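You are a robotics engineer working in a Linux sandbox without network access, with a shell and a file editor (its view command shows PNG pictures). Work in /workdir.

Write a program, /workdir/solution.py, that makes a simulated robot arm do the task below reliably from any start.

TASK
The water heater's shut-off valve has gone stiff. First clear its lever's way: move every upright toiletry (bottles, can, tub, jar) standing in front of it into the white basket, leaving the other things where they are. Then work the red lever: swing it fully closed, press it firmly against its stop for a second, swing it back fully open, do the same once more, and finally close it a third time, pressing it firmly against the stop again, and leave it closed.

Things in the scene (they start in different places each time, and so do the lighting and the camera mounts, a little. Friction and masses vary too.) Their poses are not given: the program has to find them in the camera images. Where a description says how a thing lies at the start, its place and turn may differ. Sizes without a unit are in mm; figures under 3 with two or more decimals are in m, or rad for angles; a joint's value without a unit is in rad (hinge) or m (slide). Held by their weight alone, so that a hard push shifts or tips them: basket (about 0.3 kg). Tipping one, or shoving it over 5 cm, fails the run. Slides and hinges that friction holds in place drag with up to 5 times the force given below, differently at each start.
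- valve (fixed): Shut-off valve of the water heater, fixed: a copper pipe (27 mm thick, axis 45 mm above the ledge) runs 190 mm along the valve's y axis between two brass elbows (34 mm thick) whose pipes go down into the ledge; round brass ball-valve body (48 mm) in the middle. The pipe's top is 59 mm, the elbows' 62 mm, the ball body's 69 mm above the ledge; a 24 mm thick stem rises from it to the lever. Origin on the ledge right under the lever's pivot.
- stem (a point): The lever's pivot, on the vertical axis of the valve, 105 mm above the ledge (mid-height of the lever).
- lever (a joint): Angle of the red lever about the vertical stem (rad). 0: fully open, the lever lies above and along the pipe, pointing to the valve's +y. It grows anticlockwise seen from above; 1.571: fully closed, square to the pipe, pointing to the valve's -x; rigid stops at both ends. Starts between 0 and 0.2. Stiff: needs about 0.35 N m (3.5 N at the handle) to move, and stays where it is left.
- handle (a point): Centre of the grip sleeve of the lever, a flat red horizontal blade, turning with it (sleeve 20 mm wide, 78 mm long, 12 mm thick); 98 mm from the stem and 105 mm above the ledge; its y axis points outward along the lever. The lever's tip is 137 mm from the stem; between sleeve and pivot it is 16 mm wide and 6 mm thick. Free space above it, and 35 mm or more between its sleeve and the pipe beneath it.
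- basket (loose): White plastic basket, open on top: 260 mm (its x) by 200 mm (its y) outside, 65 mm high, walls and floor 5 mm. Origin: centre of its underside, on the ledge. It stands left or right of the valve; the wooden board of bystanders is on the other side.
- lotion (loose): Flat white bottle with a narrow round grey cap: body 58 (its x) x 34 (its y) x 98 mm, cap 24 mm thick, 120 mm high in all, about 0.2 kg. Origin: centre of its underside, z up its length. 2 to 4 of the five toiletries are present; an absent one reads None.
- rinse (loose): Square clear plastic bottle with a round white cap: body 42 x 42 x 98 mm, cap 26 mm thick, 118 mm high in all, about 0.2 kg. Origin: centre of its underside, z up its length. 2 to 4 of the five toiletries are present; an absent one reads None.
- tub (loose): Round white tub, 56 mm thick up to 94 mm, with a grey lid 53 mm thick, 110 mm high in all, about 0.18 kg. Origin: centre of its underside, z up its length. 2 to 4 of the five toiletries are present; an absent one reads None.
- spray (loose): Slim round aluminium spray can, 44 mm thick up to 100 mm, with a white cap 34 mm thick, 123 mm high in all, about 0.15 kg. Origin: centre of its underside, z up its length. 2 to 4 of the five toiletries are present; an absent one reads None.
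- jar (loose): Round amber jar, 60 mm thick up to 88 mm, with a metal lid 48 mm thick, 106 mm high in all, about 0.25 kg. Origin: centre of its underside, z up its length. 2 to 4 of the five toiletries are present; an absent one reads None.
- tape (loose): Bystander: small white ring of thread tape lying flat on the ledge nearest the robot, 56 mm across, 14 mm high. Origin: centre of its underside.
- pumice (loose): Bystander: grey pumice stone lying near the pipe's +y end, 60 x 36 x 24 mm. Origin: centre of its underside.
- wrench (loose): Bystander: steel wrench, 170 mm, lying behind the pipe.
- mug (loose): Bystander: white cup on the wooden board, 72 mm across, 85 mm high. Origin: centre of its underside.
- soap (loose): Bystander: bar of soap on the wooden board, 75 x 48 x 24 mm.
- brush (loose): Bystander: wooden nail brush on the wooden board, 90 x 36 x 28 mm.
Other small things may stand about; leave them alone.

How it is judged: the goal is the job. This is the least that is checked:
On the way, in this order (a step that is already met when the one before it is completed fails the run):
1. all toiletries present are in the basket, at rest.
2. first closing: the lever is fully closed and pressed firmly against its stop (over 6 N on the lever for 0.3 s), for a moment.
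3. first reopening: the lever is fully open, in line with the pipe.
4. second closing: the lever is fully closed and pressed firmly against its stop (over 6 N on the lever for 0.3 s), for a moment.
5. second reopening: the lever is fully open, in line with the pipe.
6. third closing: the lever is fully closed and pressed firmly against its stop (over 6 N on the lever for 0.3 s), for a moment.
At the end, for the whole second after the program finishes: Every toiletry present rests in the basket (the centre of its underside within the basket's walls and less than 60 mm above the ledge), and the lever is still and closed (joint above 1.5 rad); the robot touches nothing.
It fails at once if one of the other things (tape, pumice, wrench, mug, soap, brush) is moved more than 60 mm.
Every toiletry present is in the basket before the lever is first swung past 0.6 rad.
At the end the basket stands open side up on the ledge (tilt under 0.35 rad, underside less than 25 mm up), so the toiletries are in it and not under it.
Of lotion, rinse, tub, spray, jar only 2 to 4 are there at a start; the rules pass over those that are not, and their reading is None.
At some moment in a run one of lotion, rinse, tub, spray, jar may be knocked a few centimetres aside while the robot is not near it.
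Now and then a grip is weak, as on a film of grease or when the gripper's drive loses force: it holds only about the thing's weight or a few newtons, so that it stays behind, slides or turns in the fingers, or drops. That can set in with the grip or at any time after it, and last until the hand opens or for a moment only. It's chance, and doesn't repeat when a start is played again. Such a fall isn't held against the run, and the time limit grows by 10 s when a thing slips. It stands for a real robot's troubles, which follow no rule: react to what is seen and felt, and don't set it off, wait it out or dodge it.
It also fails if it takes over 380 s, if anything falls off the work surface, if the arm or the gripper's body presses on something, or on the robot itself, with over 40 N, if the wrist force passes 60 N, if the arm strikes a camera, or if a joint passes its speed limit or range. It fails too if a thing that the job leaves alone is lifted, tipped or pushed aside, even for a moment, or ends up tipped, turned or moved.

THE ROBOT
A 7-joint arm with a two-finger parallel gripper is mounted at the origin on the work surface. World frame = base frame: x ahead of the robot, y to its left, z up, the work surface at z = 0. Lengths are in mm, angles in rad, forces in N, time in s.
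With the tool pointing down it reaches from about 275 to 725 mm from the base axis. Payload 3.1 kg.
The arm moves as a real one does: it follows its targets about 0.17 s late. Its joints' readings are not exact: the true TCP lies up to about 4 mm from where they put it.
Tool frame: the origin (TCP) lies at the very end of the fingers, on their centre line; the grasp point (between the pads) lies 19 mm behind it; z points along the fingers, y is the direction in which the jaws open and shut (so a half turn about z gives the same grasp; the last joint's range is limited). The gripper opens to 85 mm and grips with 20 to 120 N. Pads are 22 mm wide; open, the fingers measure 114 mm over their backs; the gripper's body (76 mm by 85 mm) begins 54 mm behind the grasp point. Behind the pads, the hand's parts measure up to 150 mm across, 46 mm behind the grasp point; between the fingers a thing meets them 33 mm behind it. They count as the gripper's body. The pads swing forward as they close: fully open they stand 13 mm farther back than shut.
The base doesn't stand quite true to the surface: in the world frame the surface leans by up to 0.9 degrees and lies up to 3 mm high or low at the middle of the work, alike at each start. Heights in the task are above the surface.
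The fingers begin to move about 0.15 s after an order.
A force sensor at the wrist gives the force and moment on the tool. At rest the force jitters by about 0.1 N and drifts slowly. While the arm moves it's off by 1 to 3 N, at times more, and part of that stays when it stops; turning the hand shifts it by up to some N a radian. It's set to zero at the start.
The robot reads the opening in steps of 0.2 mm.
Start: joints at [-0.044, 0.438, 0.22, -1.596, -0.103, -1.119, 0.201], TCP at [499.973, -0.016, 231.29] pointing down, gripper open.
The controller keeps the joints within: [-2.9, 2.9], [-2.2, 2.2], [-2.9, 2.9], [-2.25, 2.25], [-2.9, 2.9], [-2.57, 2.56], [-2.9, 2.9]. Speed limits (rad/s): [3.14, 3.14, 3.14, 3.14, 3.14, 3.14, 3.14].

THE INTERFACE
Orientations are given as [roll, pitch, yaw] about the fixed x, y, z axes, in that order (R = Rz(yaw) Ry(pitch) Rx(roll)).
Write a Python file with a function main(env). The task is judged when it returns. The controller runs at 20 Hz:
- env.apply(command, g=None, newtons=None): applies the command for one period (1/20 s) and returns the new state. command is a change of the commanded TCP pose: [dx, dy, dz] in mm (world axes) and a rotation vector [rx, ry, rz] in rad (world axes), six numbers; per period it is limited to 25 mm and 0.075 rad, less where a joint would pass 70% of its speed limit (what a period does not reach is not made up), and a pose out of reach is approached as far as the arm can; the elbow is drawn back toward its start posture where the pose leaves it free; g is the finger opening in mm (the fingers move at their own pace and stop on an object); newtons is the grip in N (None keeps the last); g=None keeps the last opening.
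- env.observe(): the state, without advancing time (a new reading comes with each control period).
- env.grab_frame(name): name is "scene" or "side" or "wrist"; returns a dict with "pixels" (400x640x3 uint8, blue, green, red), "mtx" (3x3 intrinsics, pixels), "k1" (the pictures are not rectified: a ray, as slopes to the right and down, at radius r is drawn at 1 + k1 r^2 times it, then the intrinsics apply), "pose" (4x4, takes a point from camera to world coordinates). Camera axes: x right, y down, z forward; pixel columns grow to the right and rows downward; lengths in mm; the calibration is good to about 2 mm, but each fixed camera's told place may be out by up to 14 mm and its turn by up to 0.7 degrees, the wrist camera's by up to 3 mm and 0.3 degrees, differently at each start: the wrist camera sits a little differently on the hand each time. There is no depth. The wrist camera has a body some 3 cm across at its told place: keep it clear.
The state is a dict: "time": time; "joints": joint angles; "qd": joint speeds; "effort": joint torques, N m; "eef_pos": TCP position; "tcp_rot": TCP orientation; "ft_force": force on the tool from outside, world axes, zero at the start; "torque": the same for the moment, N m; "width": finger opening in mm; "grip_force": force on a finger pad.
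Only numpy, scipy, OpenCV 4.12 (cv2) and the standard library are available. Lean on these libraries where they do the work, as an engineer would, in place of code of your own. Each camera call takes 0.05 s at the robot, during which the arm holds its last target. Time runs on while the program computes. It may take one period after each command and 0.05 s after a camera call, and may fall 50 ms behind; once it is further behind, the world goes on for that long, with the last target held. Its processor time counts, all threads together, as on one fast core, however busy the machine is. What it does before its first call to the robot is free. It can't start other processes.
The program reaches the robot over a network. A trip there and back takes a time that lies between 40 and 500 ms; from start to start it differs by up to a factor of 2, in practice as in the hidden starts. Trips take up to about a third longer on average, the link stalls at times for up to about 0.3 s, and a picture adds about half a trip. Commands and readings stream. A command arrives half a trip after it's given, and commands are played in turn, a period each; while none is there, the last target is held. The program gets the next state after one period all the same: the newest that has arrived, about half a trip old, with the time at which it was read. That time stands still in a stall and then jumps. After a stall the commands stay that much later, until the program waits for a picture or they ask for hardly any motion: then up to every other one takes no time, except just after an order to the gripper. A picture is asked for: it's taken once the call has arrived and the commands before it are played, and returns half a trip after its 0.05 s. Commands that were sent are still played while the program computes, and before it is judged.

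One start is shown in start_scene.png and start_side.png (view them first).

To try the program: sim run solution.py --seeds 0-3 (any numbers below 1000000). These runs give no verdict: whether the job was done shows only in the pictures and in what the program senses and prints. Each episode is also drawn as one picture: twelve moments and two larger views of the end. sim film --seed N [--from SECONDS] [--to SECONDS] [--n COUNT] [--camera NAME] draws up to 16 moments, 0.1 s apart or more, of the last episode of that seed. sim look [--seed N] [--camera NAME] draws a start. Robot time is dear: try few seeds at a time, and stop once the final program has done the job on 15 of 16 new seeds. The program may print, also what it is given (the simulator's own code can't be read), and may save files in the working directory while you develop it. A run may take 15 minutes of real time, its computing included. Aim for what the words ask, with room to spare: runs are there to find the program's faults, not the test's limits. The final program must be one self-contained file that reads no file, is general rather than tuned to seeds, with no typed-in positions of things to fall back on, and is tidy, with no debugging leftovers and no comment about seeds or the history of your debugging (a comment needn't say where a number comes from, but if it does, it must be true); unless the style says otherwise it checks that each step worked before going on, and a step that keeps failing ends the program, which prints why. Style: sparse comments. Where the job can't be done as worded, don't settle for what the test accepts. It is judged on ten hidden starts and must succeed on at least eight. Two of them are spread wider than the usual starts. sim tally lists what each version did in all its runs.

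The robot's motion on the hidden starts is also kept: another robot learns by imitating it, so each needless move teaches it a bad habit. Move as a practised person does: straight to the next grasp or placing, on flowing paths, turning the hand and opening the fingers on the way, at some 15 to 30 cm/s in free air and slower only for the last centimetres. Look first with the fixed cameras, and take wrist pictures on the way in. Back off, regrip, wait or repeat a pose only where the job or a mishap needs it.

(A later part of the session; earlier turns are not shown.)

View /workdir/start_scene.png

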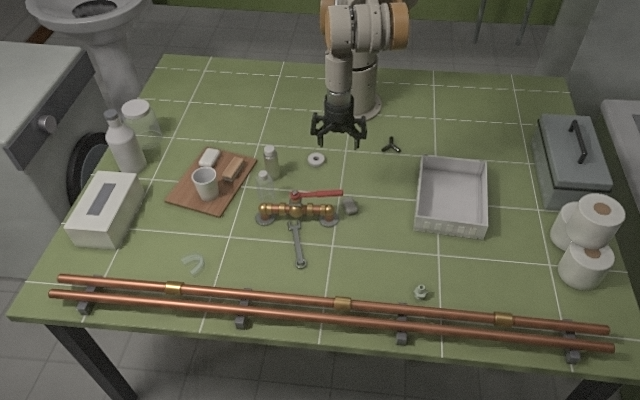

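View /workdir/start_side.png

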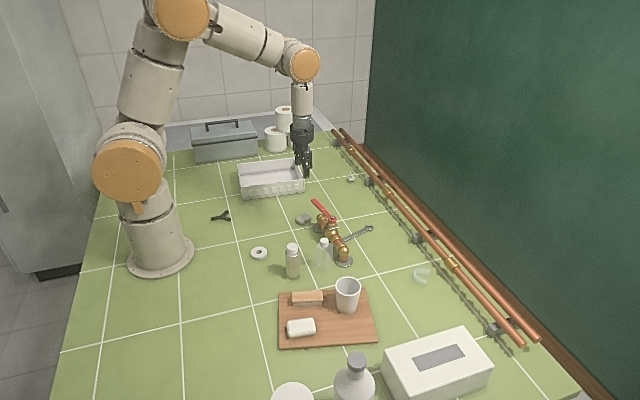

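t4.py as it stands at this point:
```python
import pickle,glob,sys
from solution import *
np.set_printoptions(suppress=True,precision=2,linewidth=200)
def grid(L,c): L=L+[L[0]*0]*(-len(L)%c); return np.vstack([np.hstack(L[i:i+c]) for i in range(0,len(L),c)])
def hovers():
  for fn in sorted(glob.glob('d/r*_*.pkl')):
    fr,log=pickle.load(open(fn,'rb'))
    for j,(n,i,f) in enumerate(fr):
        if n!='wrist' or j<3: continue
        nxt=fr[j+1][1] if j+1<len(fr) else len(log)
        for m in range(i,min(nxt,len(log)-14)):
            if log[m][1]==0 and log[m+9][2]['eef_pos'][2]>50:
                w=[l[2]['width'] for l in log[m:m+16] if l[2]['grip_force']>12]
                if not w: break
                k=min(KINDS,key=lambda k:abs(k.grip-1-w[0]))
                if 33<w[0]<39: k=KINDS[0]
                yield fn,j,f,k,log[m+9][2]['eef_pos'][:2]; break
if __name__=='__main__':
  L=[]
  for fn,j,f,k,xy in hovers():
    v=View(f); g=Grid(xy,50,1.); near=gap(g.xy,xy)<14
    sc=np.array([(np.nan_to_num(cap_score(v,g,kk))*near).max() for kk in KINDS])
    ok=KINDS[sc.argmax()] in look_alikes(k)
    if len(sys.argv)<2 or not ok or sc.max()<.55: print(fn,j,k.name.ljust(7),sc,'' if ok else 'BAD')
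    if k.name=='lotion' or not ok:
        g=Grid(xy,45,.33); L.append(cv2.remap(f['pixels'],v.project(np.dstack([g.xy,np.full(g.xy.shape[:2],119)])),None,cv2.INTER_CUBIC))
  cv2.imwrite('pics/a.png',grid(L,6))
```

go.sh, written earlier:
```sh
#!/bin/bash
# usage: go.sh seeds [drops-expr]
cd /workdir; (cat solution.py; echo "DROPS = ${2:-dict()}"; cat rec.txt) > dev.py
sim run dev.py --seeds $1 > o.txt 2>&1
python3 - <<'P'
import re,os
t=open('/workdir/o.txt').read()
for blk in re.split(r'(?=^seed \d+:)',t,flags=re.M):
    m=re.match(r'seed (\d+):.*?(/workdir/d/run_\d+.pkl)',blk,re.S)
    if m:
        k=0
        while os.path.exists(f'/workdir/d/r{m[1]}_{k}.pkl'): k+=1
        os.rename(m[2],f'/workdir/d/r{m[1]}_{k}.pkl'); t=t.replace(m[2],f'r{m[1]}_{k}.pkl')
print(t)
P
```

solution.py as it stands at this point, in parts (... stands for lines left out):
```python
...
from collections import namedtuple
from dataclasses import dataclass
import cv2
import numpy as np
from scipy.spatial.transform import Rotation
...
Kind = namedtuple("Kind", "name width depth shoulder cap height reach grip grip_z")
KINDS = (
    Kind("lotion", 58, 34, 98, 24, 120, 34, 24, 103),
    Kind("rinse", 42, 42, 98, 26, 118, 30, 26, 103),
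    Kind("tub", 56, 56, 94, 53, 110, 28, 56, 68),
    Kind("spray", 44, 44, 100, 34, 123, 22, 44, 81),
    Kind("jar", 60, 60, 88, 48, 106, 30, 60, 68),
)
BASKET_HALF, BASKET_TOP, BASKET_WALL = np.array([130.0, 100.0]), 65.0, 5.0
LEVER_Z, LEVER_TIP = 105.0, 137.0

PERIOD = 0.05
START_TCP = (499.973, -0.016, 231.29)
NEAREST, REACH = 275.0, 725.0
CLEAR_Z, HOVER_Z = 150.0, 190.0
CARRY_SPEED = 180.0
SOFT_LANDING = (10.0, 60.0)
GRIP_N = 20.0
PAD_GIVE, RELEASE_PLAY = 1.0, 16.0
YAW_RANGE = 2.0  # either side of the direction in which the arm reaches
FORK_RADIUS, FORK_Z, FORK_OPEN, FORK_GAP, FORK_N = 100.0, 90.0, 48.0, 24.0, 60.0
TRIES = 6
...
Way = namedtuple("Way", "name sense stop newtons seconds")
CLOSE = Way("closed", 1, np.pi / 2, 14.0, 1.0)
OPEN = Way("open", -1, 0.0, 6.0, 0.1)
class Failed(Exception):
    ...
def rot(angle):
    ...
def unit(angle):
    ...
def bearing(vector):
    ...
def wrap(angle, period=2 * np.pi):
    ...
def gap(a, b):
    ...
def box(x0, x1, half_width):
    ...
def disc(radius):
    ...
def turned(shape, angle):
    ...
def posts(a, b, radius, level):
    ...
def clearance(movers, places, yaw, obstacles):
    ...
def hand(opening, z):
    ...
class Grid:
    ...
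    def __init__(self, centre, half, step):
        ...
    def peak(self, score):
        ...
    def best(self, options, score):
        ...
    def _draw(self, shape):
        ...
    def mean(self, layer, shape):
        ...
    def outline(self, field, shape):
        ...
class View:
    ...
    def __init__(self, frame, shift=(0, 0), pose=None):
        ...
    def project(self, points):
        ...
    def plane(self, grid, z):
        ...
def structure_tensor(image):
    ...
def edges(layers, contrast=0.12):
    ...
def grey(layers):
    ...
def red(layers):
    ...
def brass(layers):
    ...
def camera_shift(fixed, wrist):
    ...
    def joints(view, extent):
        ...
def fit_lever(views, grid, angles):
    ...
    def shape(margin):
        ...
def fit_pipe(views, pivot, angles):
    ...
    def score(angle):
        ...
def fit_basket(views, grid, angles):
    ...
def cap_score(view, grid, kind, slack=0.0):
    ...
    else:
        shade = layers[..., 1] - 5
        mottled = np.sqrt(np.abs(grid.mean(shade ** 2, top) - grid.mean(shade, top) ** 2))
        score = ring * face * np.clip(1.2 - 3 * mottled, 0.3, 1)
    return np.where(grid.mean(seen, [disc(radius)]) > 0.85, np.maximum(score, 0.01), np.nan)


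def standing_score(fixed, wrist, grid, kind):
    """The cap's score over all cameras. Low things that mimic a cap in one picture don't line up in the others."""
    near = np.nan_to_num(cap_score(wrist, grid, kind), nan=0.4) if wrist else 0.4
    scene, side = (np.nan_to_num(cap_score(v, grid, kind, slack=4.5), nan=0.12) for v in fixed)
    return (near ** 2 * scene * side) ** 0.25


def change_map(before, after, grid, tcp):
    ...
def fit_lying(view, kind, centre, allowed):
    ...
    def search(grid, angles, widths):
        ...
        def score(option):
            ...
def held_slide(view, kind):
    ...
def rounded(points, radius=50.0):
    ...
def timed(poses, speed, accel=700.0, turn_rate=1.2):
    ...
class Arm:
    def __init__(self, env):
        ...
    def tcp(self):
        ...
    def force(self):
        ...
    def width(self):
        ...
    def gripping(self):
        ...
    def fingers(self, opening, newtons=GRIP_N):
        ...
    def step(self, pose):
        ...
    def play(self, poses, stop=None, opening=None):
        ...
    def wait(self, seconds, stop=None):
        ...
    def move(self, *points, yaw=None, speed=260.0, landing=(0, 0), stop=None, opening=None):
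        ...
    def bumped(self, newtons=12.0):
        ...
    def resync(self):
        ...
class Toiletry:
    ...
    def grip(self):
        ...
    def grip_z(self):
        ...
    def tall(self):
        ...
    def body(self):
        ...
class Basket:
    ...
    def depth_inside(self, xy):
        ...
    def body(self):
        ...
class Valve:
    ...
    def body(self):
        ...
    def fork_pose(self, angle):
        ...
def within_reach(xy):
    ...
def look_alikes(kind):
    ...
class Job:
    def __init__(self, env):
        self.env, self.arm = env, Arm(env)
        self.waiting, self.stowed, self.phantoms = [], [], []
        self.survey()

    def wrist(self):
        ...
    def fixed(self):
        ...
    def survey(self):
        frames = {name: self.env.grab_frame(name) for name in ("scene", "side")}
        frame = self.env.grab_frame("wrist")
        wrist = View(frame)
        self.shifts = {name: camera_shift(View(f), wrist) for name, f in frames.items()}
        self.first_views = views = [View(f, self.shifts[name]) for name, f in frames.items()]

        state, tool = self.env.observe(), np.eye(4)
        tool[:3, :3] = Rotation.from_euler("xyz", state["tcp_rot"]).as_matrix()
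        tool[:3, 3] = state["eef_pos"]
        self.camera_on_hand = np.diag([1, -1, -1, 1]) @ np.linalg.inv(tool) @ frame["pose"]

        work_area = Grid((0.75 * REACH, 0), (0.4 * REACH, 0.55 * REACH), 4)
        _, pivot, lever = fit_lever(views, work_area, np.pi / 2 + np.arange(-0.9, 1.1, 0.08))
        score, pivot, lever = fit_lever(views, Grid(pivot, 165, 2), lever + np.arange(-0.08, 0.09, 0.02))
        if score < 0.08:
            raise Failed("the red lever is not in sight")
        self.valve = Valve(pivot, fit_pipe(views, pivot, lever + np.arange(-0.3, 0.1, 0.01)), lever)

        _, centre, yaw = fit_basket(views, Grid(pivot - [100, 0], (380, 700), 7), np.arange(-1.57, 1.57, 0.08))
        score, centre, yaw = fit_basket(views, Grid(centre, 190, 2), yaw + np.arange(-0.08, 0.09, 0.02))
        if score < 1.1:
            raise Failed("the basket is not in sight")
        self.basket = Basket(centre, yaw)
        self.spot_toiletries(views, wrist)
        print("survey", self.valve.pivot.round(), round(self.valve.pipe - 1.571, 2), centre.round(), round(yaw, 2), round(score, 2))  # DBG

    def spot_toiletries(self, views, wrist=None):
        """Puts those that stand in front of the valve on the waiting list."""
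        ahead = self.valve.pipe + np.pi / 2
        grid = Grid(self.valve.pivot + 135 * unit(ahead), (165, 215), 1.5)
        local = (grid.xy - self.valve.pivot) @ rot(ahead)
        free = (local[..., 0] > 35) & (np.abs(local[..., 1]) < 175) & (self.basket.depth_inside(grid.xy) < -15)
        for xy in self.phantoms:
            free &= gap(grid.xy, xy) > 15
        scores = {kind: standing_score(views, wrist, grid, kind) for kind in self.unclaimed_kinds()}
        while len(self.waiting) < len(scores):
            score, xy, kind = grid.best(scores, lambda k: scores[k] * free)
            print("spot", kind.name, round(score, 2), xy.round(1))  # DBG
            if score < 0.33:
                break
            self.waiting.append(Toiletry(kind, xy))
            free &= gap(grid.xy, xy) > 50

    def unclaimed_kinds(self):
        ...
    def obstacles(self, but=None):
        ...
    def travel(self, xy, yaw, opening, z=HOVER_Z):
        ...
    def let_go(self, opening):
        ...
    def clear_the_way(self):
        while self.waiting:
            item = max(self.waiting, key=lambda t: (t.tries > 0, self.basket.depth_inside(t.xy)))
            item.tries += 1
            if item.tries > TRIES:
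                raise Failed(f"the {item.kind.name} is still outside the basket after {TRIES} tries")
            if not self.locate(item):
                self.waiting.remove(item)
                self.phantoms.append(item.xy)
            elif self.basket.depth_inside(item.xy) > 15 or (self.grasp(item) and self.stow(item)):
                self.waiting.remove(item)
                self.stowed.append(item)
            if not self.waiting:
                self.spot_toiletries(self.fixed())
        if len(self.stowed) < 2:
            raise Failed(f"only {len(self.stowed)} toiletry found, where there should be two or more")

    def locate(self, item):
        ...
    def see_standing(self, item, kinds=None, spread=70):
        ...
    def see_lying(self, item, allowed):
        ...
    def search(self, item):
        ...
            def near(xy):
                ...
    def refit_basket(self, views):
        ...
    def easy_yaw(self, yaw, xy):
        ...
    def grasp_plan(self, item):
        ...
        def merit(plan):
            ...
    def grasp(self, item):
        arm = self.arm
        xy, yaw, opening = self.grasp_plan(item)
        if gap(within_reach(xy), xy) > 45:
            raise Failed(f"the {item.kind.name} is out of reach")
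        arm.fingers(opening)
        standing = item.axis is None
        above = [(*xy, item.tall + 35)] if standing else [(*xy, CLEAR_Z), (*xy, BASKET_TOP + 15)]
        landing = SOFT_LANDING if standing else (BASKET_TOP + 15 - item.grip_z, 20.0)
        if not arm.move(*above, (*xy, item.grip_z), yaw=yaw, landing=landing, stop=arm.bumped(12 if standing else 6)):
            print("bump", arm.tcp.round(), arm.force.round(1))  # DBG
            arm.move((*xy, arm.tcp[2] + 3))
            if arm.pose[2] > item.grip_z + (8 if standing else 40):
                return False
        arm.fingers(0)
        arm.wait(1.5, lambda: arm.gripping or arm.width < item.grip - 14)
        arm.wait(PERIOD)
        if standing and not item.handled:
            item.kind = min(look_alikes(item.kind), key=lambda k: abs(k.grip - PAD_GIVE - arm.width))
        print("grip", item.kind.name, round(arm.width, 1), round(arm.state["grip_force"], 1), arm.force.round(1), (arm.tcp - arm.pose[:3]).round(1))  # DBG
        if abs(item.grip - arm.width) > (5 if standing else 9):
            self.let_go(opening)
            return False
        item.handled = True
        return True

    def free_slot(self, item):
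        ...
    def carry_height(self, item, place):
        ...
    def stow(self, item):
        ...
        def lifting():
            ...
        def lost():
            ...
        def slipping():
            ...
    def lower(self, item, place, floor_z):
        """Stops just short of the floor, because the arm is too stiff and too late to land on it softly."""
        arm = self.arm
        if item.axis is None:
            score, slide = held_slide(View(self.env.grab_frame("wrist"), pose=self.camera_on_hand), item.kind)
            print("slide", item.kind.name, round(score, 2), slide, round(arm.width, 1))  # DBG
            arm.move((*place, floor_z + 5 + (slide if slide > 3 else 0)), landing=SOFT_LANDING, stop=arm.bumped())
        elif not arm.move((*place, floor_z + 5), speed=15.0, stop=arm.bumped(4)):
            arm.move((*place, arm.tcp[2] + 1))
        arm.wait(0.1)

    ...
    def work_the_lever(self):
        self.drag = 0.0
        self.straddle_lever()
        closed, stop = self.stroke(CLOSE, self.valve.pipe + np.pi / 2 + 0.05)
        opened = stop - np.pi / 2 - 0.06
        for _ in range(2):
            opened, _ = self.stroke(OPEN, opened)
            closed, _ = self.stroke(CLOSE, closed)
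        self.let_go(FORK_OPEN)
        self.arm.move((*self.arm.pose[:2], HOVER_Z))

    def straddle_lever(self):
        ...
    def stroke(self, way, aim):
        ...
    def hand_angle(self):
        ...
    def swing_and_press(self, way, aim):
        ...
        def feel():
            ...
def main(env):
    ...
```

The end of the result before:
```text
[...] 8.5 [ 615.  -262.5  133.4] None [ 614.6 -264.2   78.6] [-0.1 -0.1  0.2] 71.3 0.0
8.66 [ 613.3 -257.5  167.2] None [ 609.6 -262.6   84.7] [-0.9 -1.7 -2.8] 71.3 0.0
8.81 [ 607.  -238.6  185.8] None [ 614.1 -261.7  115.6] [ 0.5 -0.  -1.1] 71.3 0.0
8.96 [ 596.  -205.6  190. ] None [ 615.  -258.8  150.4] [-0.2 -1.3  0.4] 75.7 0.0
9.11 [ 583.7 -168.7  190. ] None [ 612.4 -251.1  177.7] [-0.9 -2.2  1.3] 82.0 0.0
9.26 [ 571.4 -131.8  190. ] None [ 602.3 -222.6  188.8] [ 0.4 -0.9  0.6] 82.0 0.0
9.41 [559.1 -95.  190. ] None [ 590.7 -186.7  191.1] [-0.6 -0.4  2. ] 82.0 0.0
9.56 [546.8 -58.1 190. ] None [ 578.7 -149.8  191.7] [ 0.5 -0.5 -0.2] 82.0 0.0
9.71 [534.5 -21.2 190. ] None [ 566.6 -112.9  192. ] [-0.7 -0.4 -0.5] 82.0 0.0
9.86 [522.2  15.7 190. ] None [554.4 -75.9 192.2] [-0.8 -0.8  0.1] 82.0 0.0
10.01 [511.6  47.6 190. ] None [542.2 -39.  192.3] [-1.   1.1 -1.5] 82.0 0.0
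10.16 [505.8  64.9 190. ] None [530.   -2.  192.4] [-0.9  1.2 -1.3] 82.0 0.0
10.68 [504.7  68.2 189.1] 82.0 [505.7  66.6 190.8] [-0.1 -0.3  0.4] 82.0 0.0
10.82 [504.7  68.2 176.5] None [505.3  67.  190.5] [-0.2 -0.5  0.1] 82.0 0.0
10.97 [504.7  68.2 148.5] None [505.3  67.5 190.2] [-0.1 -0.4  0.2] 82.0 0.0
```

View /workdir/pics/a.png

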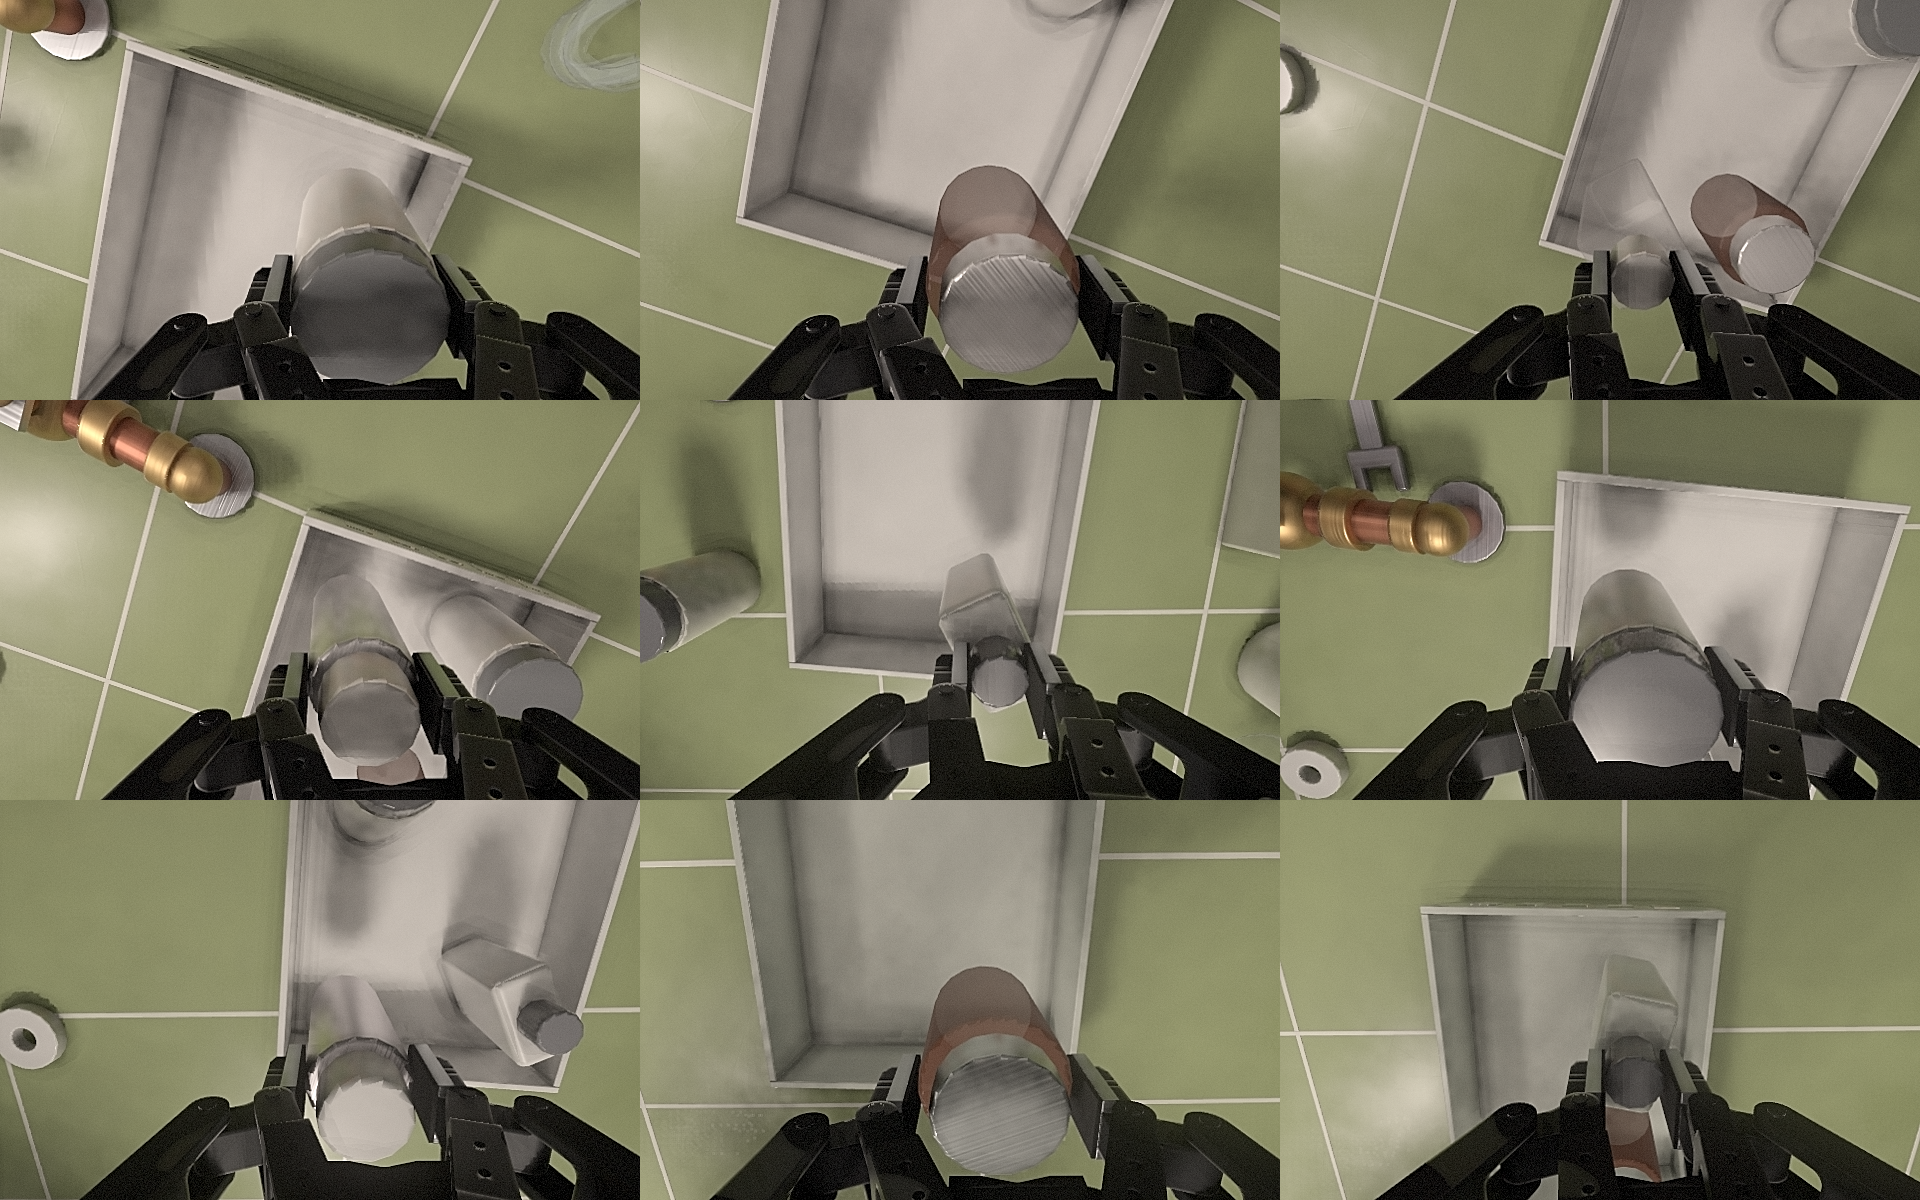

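```bash
cd /workdir; python3 - <<'E'
s=open('solution.py').read()
s=s.replace('''def standing_score(fixed, wrist, grid, kind):''','''def standing_score(fixed, wrists, grid, kind):''')
s=s.replace('''    near = np.nan_to_num(cap_score(wrist, grid, kind), nan=0.4) if wrist else 0.4
''','''    near = 0.4
    for view in wrists:
        score = cap_score(view, grid, kind)
        near = np.where(np.isnan(score), near, score)
''')
s=s.replace('def spot_toiletries(self, views, wrist=None):','def spot_toiletries(self, views, wrists):').replace('standing_score(views, wrist, grid','standing_score(views, wrists, grid')
s=s.replace('self.spot_toiletries(views, wrist)','self.spot_toiletries(views, [wrist])').replace('self.spot_toiletries(self.fixed())','self.spot_toiletries(self.fixed(), [self.first_wrist, self.view])')
s=s.replace('        wrist = View(frame)\n','        self.first_wrist = wrist = View(frame)\n')
s=s.replace('''        grid = Grid(self.valve.pivot + 135 * unit(ahead), (165, 215), 1.5)
        local = (grid.xy - self.valve.pivot) @ rot(ahead)
        free = (local[..., 0] > 35) & (np.abs(local[..., 1]) < 175) & (self.basket.depth_inside(grid.xy) < -15)
        for xy in self.phantoms:
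            free &= gap(grid.xy, xy) > 15
''','''        middle = self.valve.pivot + FRONT_MIDDLE * unit(ahead)
        grid = Grid(middle, np.abs(rot(ahead)) @ FRONT_HALF + 15, 1.5)
        free = (np.abs((grid.xy - middle) @ rot(ahead)) < FRONT_HALF).all(axis=-1)
        free &= self.basket.depth_inside(grid.xy) < -15
        for xy in self.vacated:
            free &= gap(grid.xy, xy) > 25
''')
s=s.replace('self.waiting, self.stowed, self.phantoms','self.waiting, self.stowed, self.vacated').replace('self.phantoms.append','self.vacated.append')
s=s.replace('''        item.handled = True
''','''        item.handled = True
        self.vacated.append(item.xy)
''')
s=s.replace('LEVER_Z, LEVER_TIP = 105.0, 137.0\n','LEVER_Z, LEVER_TIP = 105.0, 137.0\nFRONT_MIDDLE, FRONT_HALF = 140.0, np.array([105.0, 170.0])  # the patch "in front of the valve", from its pivot\n')
s=s.replace("floor_z + 5 + (slide if slide > 3 else 0)","floor_z + 5 + max(slide - 2, 0)")
s=s.replace("np.pi / 2 + 0.05)","np.pi / 2 + 0.06)")
open('solution.py','w').write(s)
E
cat > t6.py <<'E'
from t4 import *
class Env:
    def __init__(s,fr,log): s.fr=iter(fr); s.log=log
    def observe(s): return s.log[0][2]
    def grab_frame(s,n): return next(s.fr)[2]
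import io,contextlib
for r in sys.argv[1:]:
    fr,log=pickle.load(open(f'd/{r}.pkl','rb'))
    with contextlib.redirect_stdout(io.StringIO()): j=Job(Env(fr,log))
    out=[]
    for n,i,f in fr[3:]:
        if n=='wrist' and log[i-1][2]['grip_force']>10:
            v=View(f); g=Grid(j.basket.centre,160,1.); l,seen=v.plane(g,65); fld=[e*cv2.erode(seen,np.ones((7,7))) for e in edges(l)]
            near=gap(g.xy,j.basket.centre)<20
            sc,c,a=g.best(j.basket.yaw+np.arange(-.04,.041,.01),lambda a:near*(g.outline(fld,turned([box(-130,130,100)],a))+g.outline(fld,turned([box(-125,125,95)],a))))
            out.append(((c-j.basket.centre).round(),round(a-j.basket.yaw,2)))
    print(r,*[f'{c} {a}' for c,a in out])
E
python3 t6.py r0_2 r1_1 r2_1 r3_2 r4_1 r5_0
./go.sh 7-8 '{1:33}' | grep -v -e '^    open' -e '^    closed'; ./go.sh 9-11 '{2:36}' | grep -v -e '^    open' -e '^    closed'
```

```text
r0_2 [-2. -1.] 0.01 [-1.  0.] 0.01 [0. 1.] 0.01 [-1.  0.] 0.01
r1_1 [ 1. -5.] 0.02 [-2. -4.] 0.01 [ 1. -2.] 0.01
r2_1 [1. 0.] 0.01 [-1.  0.] 0.01 [-3.  3.] 0.0
r3_2 [ 2. -1.] 0.0 [-12.  -1.] 0.0
r4_1 [-4.  0.] 0.0 [-6.  6.] 0.0 [-3.  6.] 0.0
r5_0 [-4.  1.] 0.03 [-1.  0.] 0.02
seed 7: ran (46.98 s, 1.6 s of it while the program computed)
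  peaks (forces smoothed over 0.04 s; joint_speed as a share of its limit): {'wrist_N': 34.81, 'joint_speed': 0.5}
  printed:
    spot rinse 0.64 [516.9  21.4]
    spot jar 0.64 [479.4 -67.1]
    spot spray 0.63 [596.4  93.4]
    spot spray 0.15 [609.9   9.4]
    survey [670. -12.] -0.23 [ 469. -241.] 0.09 1.89
    see jar jar 0.88 [0. 0.] 2.2
    see rinse rinse 0.82 [-1.1 -1.1] 2.2
    grip jar 58.9 22.7 [-0.2  0.2  6.1] [ 0.6 -0.3  0.8]
    slot [array([ 396.47, -296.72]), np.float64(0.1), 0] 15.5
    inject drop
    slip 5.8 [ 427. -214.  165.] 49.2 0.0 lift False
    The jar slipped out of the grip.
    see jar jar 0.23 [-13.2   0. ] 6.9
    Searching for the jar.
    basket [-2.  0.] 2.7755575615628914e-17
    lead 0.08 [102.5 -12. ]
    see jar jar 0.24 [42.9 47.3] 8.6
    lying jar (0.7924477458000183, array([ 450.55, -229.9 ]), np.float64(4.891592653589792), 60)
    see rinse rinse 0.75 [0.  1.1] 10.8
    see spray spray 0.83 [0. 0.] 10.8
    grip rinse 24.9 21.2 [-0.1  0.1  3.3] [ 0.5 -0.5  0.7]
    slot [array([ 547.84, -282.88]), np.float64(0.09000000000000152), 0] 15.5
    slide rinse 0.58 2.0 24.9
    see spray spray 0.75 [1.1 0. ] 18.8
    grip spray 43.1 21.1 [ 0.1 -0.1  4. ] [ 1.  -0.1  1.1]
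    slot [array([ 388.12, -304.32]), np.float64(0.09000000000000152), 0] 16.7
    slide spray 0.72 2.0 43.1
    spot lotion 0.17 [522.9  91.9]
    lever 1.0 [-3.03  3.36] -0.0 0.07
    Done: 3 toiletries are in the basket and the valve is closed.
    r7_0.pkl
seed 8: ran (53.98 s, 2.33 s of it while the program computed)
  peaks (forces smoothed over 0.04 s; joint_speed as a share of its limit): {'wrist_N': 36.03, 'joint_speed': 0.39}
  printed:
    spot tub 0.65 [543.6 -86.9]
    spot jar 0.51 [488.1 115.6]
    spot rinse 0.15 [630.6 148.6]
    survey [640. -14.] -0.22 [554. 333.] -0.05 1.73
    see jar jar 0.66 [-1.1  2.2] 2.7
    grip jar 58.9 23.0 [-0.4  1.   5.7] [ 0.8 -0.   0.9]
    slot [array([479.3 , 385.79]), np.float64(0.0), 0] 15.5
    inject drop
    slip 6.4 [483. 257. 165.] 49.2 0.0 lift False
    The jar slipped out of the grip.
    see jar jar 0.13 [-19.8  20.9] 7.5
    Searching for the jar.
    basket [0. 2.] 2.7755575615628914e-17
    lead 0.89 [562.5 124. ]
    see jar jar 0.19 [66. 22.] 9.8
    lying jar (0.8280494809150696, array([577.5, 110.3]), np.float64(5.010000000000001), 60)
    lying jar (0.830099880695343, array([577.5, 110.3]), np.float64(5.010000000000001), 60)
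    grip jar 61.0 20.9 [-2.6 -3.5 31.4] [ 3.4 -1.   1.9]
    slot [array([520.89, 378.7 ]), np.float64(-1.2731853071795856), 0] 15.9
    see tub tub 0.89 [1.1 0. ] 25.9
    grip tub 55.2 23.1 [-0.7  0.8 12.3] [ 0.7 -0.5  1. ]
    slot [array([628.2 , 282.21]), np.float64(-0.8731853071795855), 0] 17.5
    slide tub 0.69 4.0 55.2
    spot spray 0.15 [624.6 162.1]
    lever 1.0 [6.97 5.36] 0.03 0.09
    Done: 2 toiletries are in the basket and the valve is closed.
    r8_0.pkl
seed 7 drawn, picture: /workdir/pics/film_32_7.png
seed 8 drawn, picture: /workdir/pics/film_32_8.png
2 run

seed 9: ran (63.02 s, 0.92 s of it while the program computed)
  peaks (forces smoothed over 0.04 s; joint_speed as a share of its limit): {'wrist_N': 35.38, 'joint_speed': 0.4}
  printed:
    spot spray 0.73 [449.2 106.3]
    spot jar 0.67 [459.7 -82.7]
    spot lotion 0.61 [474.7  10.3]
    spot lotion 0.45 [558.7 -69.2]
    spot spray 0.09 [390.7 173.8]
    survey [628.  26.] 0.08 [444. 397.] 0.13 1.81
    see spray spray 0.83 [-1.1  1.1] 2.5
    see lotion lotion 0.71 [0.  2.2] 2.5
    grip spray 43.1 21.5 [0.4 0.1 8.4] [0.6 0.  0.9]
    slot [array([353.2 , 441.64]), np.float64(0.0), 0] 16.7
    slide spray 0.76 2.0 43.1
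    see lotion rinse 0.78 [-1.1 -2.2] 10.8
    see jar jar 0.86 [0. 0.] 10.8
    see lotion lotion 0.63 [-1.1  0. ] 10.8
    grip rinse 24.9 20.5 [-1.1  1.2  6. ] [ 0.6 -0.3  0.8]
    slot [array([513.75, 455.57]), np.float64(0.0), 0] 15.5
    slip 12.7 [474.  10. 103.] 25.6 5.6 lift True
    The rinse slipped out of the grip.
    see rinse rinse 0.79 [-0. -0.] 14.0
    see jar jar 0.85 [-1.1  0. ] 14.0
    see lotion lotion 0.62 [0. 0.] 14.0
    grip rinse 24.9 20.4 [-1.3  0.7  6.6] [0.7 0.3 1. ]
    slot [array([513.75, 455.57]), np.float64(0.0), 0] 15.5
    slide rinse 0.65 2.0 24.9
    see lotion lotion 0.64 [0. 0.] 23.0
    see jar jar 0.86 [1.1 0. ] 23.0
    grip lotion 23.1 21.6 [-0.6  0.7  4.3] [ 0.6 -0.1  0.8]
    slot [array([379.79, 346.28]), np.float64(0.0), 0] 18.5
    slip 25.3 [553. -68. 116.] 23.1 7.0 lift True
    The lotion slipped out of the grip.
    see lotion lotion 0.67 [-1.1 -1.1] 25.9
    see jar jar 0.88 [0. 0.] 25.9
    grip lotion 23.1 21.3 [-0.9  0.4  5.1] [0.6 0.1 1. ]
    slot [array([379.79, 346.28]), np.float64(0.0), 0] 18.5
    slide lotion 0.53 4.0 23.1
    see jar jar 0.85 [-1.1 -1.1] 34.6
    grip jar 58.9 22.9 [-0.6  0.1  9.1] [ 1.  -0.1  1. ]
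    slot [array([423.52, 443.77]), np.float64(0.0), 0] 15.7
    slide jar 0.63 4.0 58.9
    spot tub 0.07 [371.2 175.3]
    lever 0.9 [-2.91  1.79] -0.03 0.11
    Done: 4 toiletries are in the basket and the valve is closed.
    r9_1.pkl
seed 10: ran (55.4 s, 1.05 s of it while the program computed)
  peaks (forces smoothed over 0.04 s; joint_speed as a share of its limit): {'wrist_N': 39.51, 'joint_speed': 0.5}
  printed:
    spot spray 0.72 [460.6 -64.9]
    spot tub 0.53 [ 514.6 -171.4]
    spot jar 0.49 [457.6  32.6]
    spot rinse 0.26 [ 514.6 -237.4]
    survey [610. -92.] -0.25 [ 428. -363.] 0.11 1.62
    see tub tub 0.82 [-1.1 -2.2] 3.0
    see spray spray 0.25 [42.9 30.8] 3.0
    grip tub 55.2 23.1 [-0.  -0.4 10.6] [ 1.  -0.4  1. ]
    slot [array([ 356.59, -420.16]), np.float64(0.0), 0] 17.5
    slide tub 0.7 6.0 55.2
    see spray spray 0.79 [-1.1  0. ] 11.0
    see jar jar 0.79 [ 0.  -1.1] 11.0
    grip spray 43.1 21.3 [1.3 1.2 8.1] [ 1.1 -0.7  1. ]
    slot [array([ 517.39, -409.44]), np.float64(0.0), 0] 16.7
    inject drop
    slip 14.9 [ 487. -224.  177.] 34.5 0.0 lift False
    The spray slipped out of the grip.
    see spray spray 0.56 [-13.2  53.9] 15.9
    grip spray 21.4 0.0 [ 0.2 -0.4 -0.1] [ 0.2 -0.1  0.6]
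    see spray spray 0.59 [41.8 -5.5] 19.1
    grip spray 43.1 21.2 [ 0.3 -0.6  5.5] [ 1.2 -0.3  1.3]
    slot [array([ 517.39, -409.44]), np.float64(0.0), 0] 16.7
    slide spray 0.7 4.0 43.1
    see jar jar 0.77 [0.  2.2] 27.1
    grip jar 59.2 22.6 [-0.2  1.2  9.3] [ 0.3 -0.5  0.8]
    slot [array([ 345.84, -322.75]), np.float64(0.0), 0] 15.5
    slide jar 0.77 16.0 58.2
    spot lotion 0.15 [412.6  91.1]
    lever 0.98 [ 3.85 -4.68] 0.04 0.03
    Done: 3 toiletries are in the basket and the valve is closed.
    r10_0.pkl
seed 11: ran (47.0 s, 1.0 s of it while the program computed)
  peaks (forces smoothed over 0.04 s; joint_speed as a share of its limit): {'wrist_N': 35.7, 'joint_speed': 0.4}
  printed:
    spot tub 0.64 [ 531.8 -133.7]
    spot lotion 0.49 [ 438.8 -130.7]
    spot spray 0.29 [ 507.8 -193.7]
    survey [618. -36.] -0.02 [425. 417.] -0.11 1.61
    see tub tub 0.78 [ 0.  -2.2] 2.6
    see lotion lotion 0.68 [ 1.1 -1.1] 2.6
    grip tub 55.2 22.3 [0.1 0.2 3.9] [ 1.  -0.2  1. ]
    slot [array([353.59, 474.16]), np.float64(0.0), 0] 17.5
    slide tub 0.71 6.0 55.2
    see lotion lotion 0.72 [-1.1 -1.1] 13.5
    grip lotion 22.8 21.5 [-0.8  1.2  9.6] [ 0.6 -0.2  0.7]
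    slot [array([498.94, 451.06]), np.float64(0.0), 0] 18.5
    slip 15.5 [ 439. -133.  103.] 23.8 5.3 lift True
    The lotion slipped out of the grip.
    see lotion lotion 0.75 [ 0.  -1.1] 17.1
    grip lotion 22.8 21.4 [-0.6  0.7  6.3] [ 0.7 -0.   0.9]
    slot [array([498.94, 451.06]), np.float64(0.0), 0] 18.5
    slide lotion 0.71 6.0 22.8
    spot rinse 0.18 [ 578.3 -204.2]
    lever 0.97 [-0.97 -1.64] -0.01 0.17
    Done: 2 toiletries are in the basket and the valve is closed.
    r11_0.pkl
seed 9 drawn, picture: /workdir/pics/film_35_9.png
seed 10 drawn, picture: /workdir/pics/film_35_10.png
seed 11 drawn, picture: /workdir/pics/film_35_11.png
3 run
```

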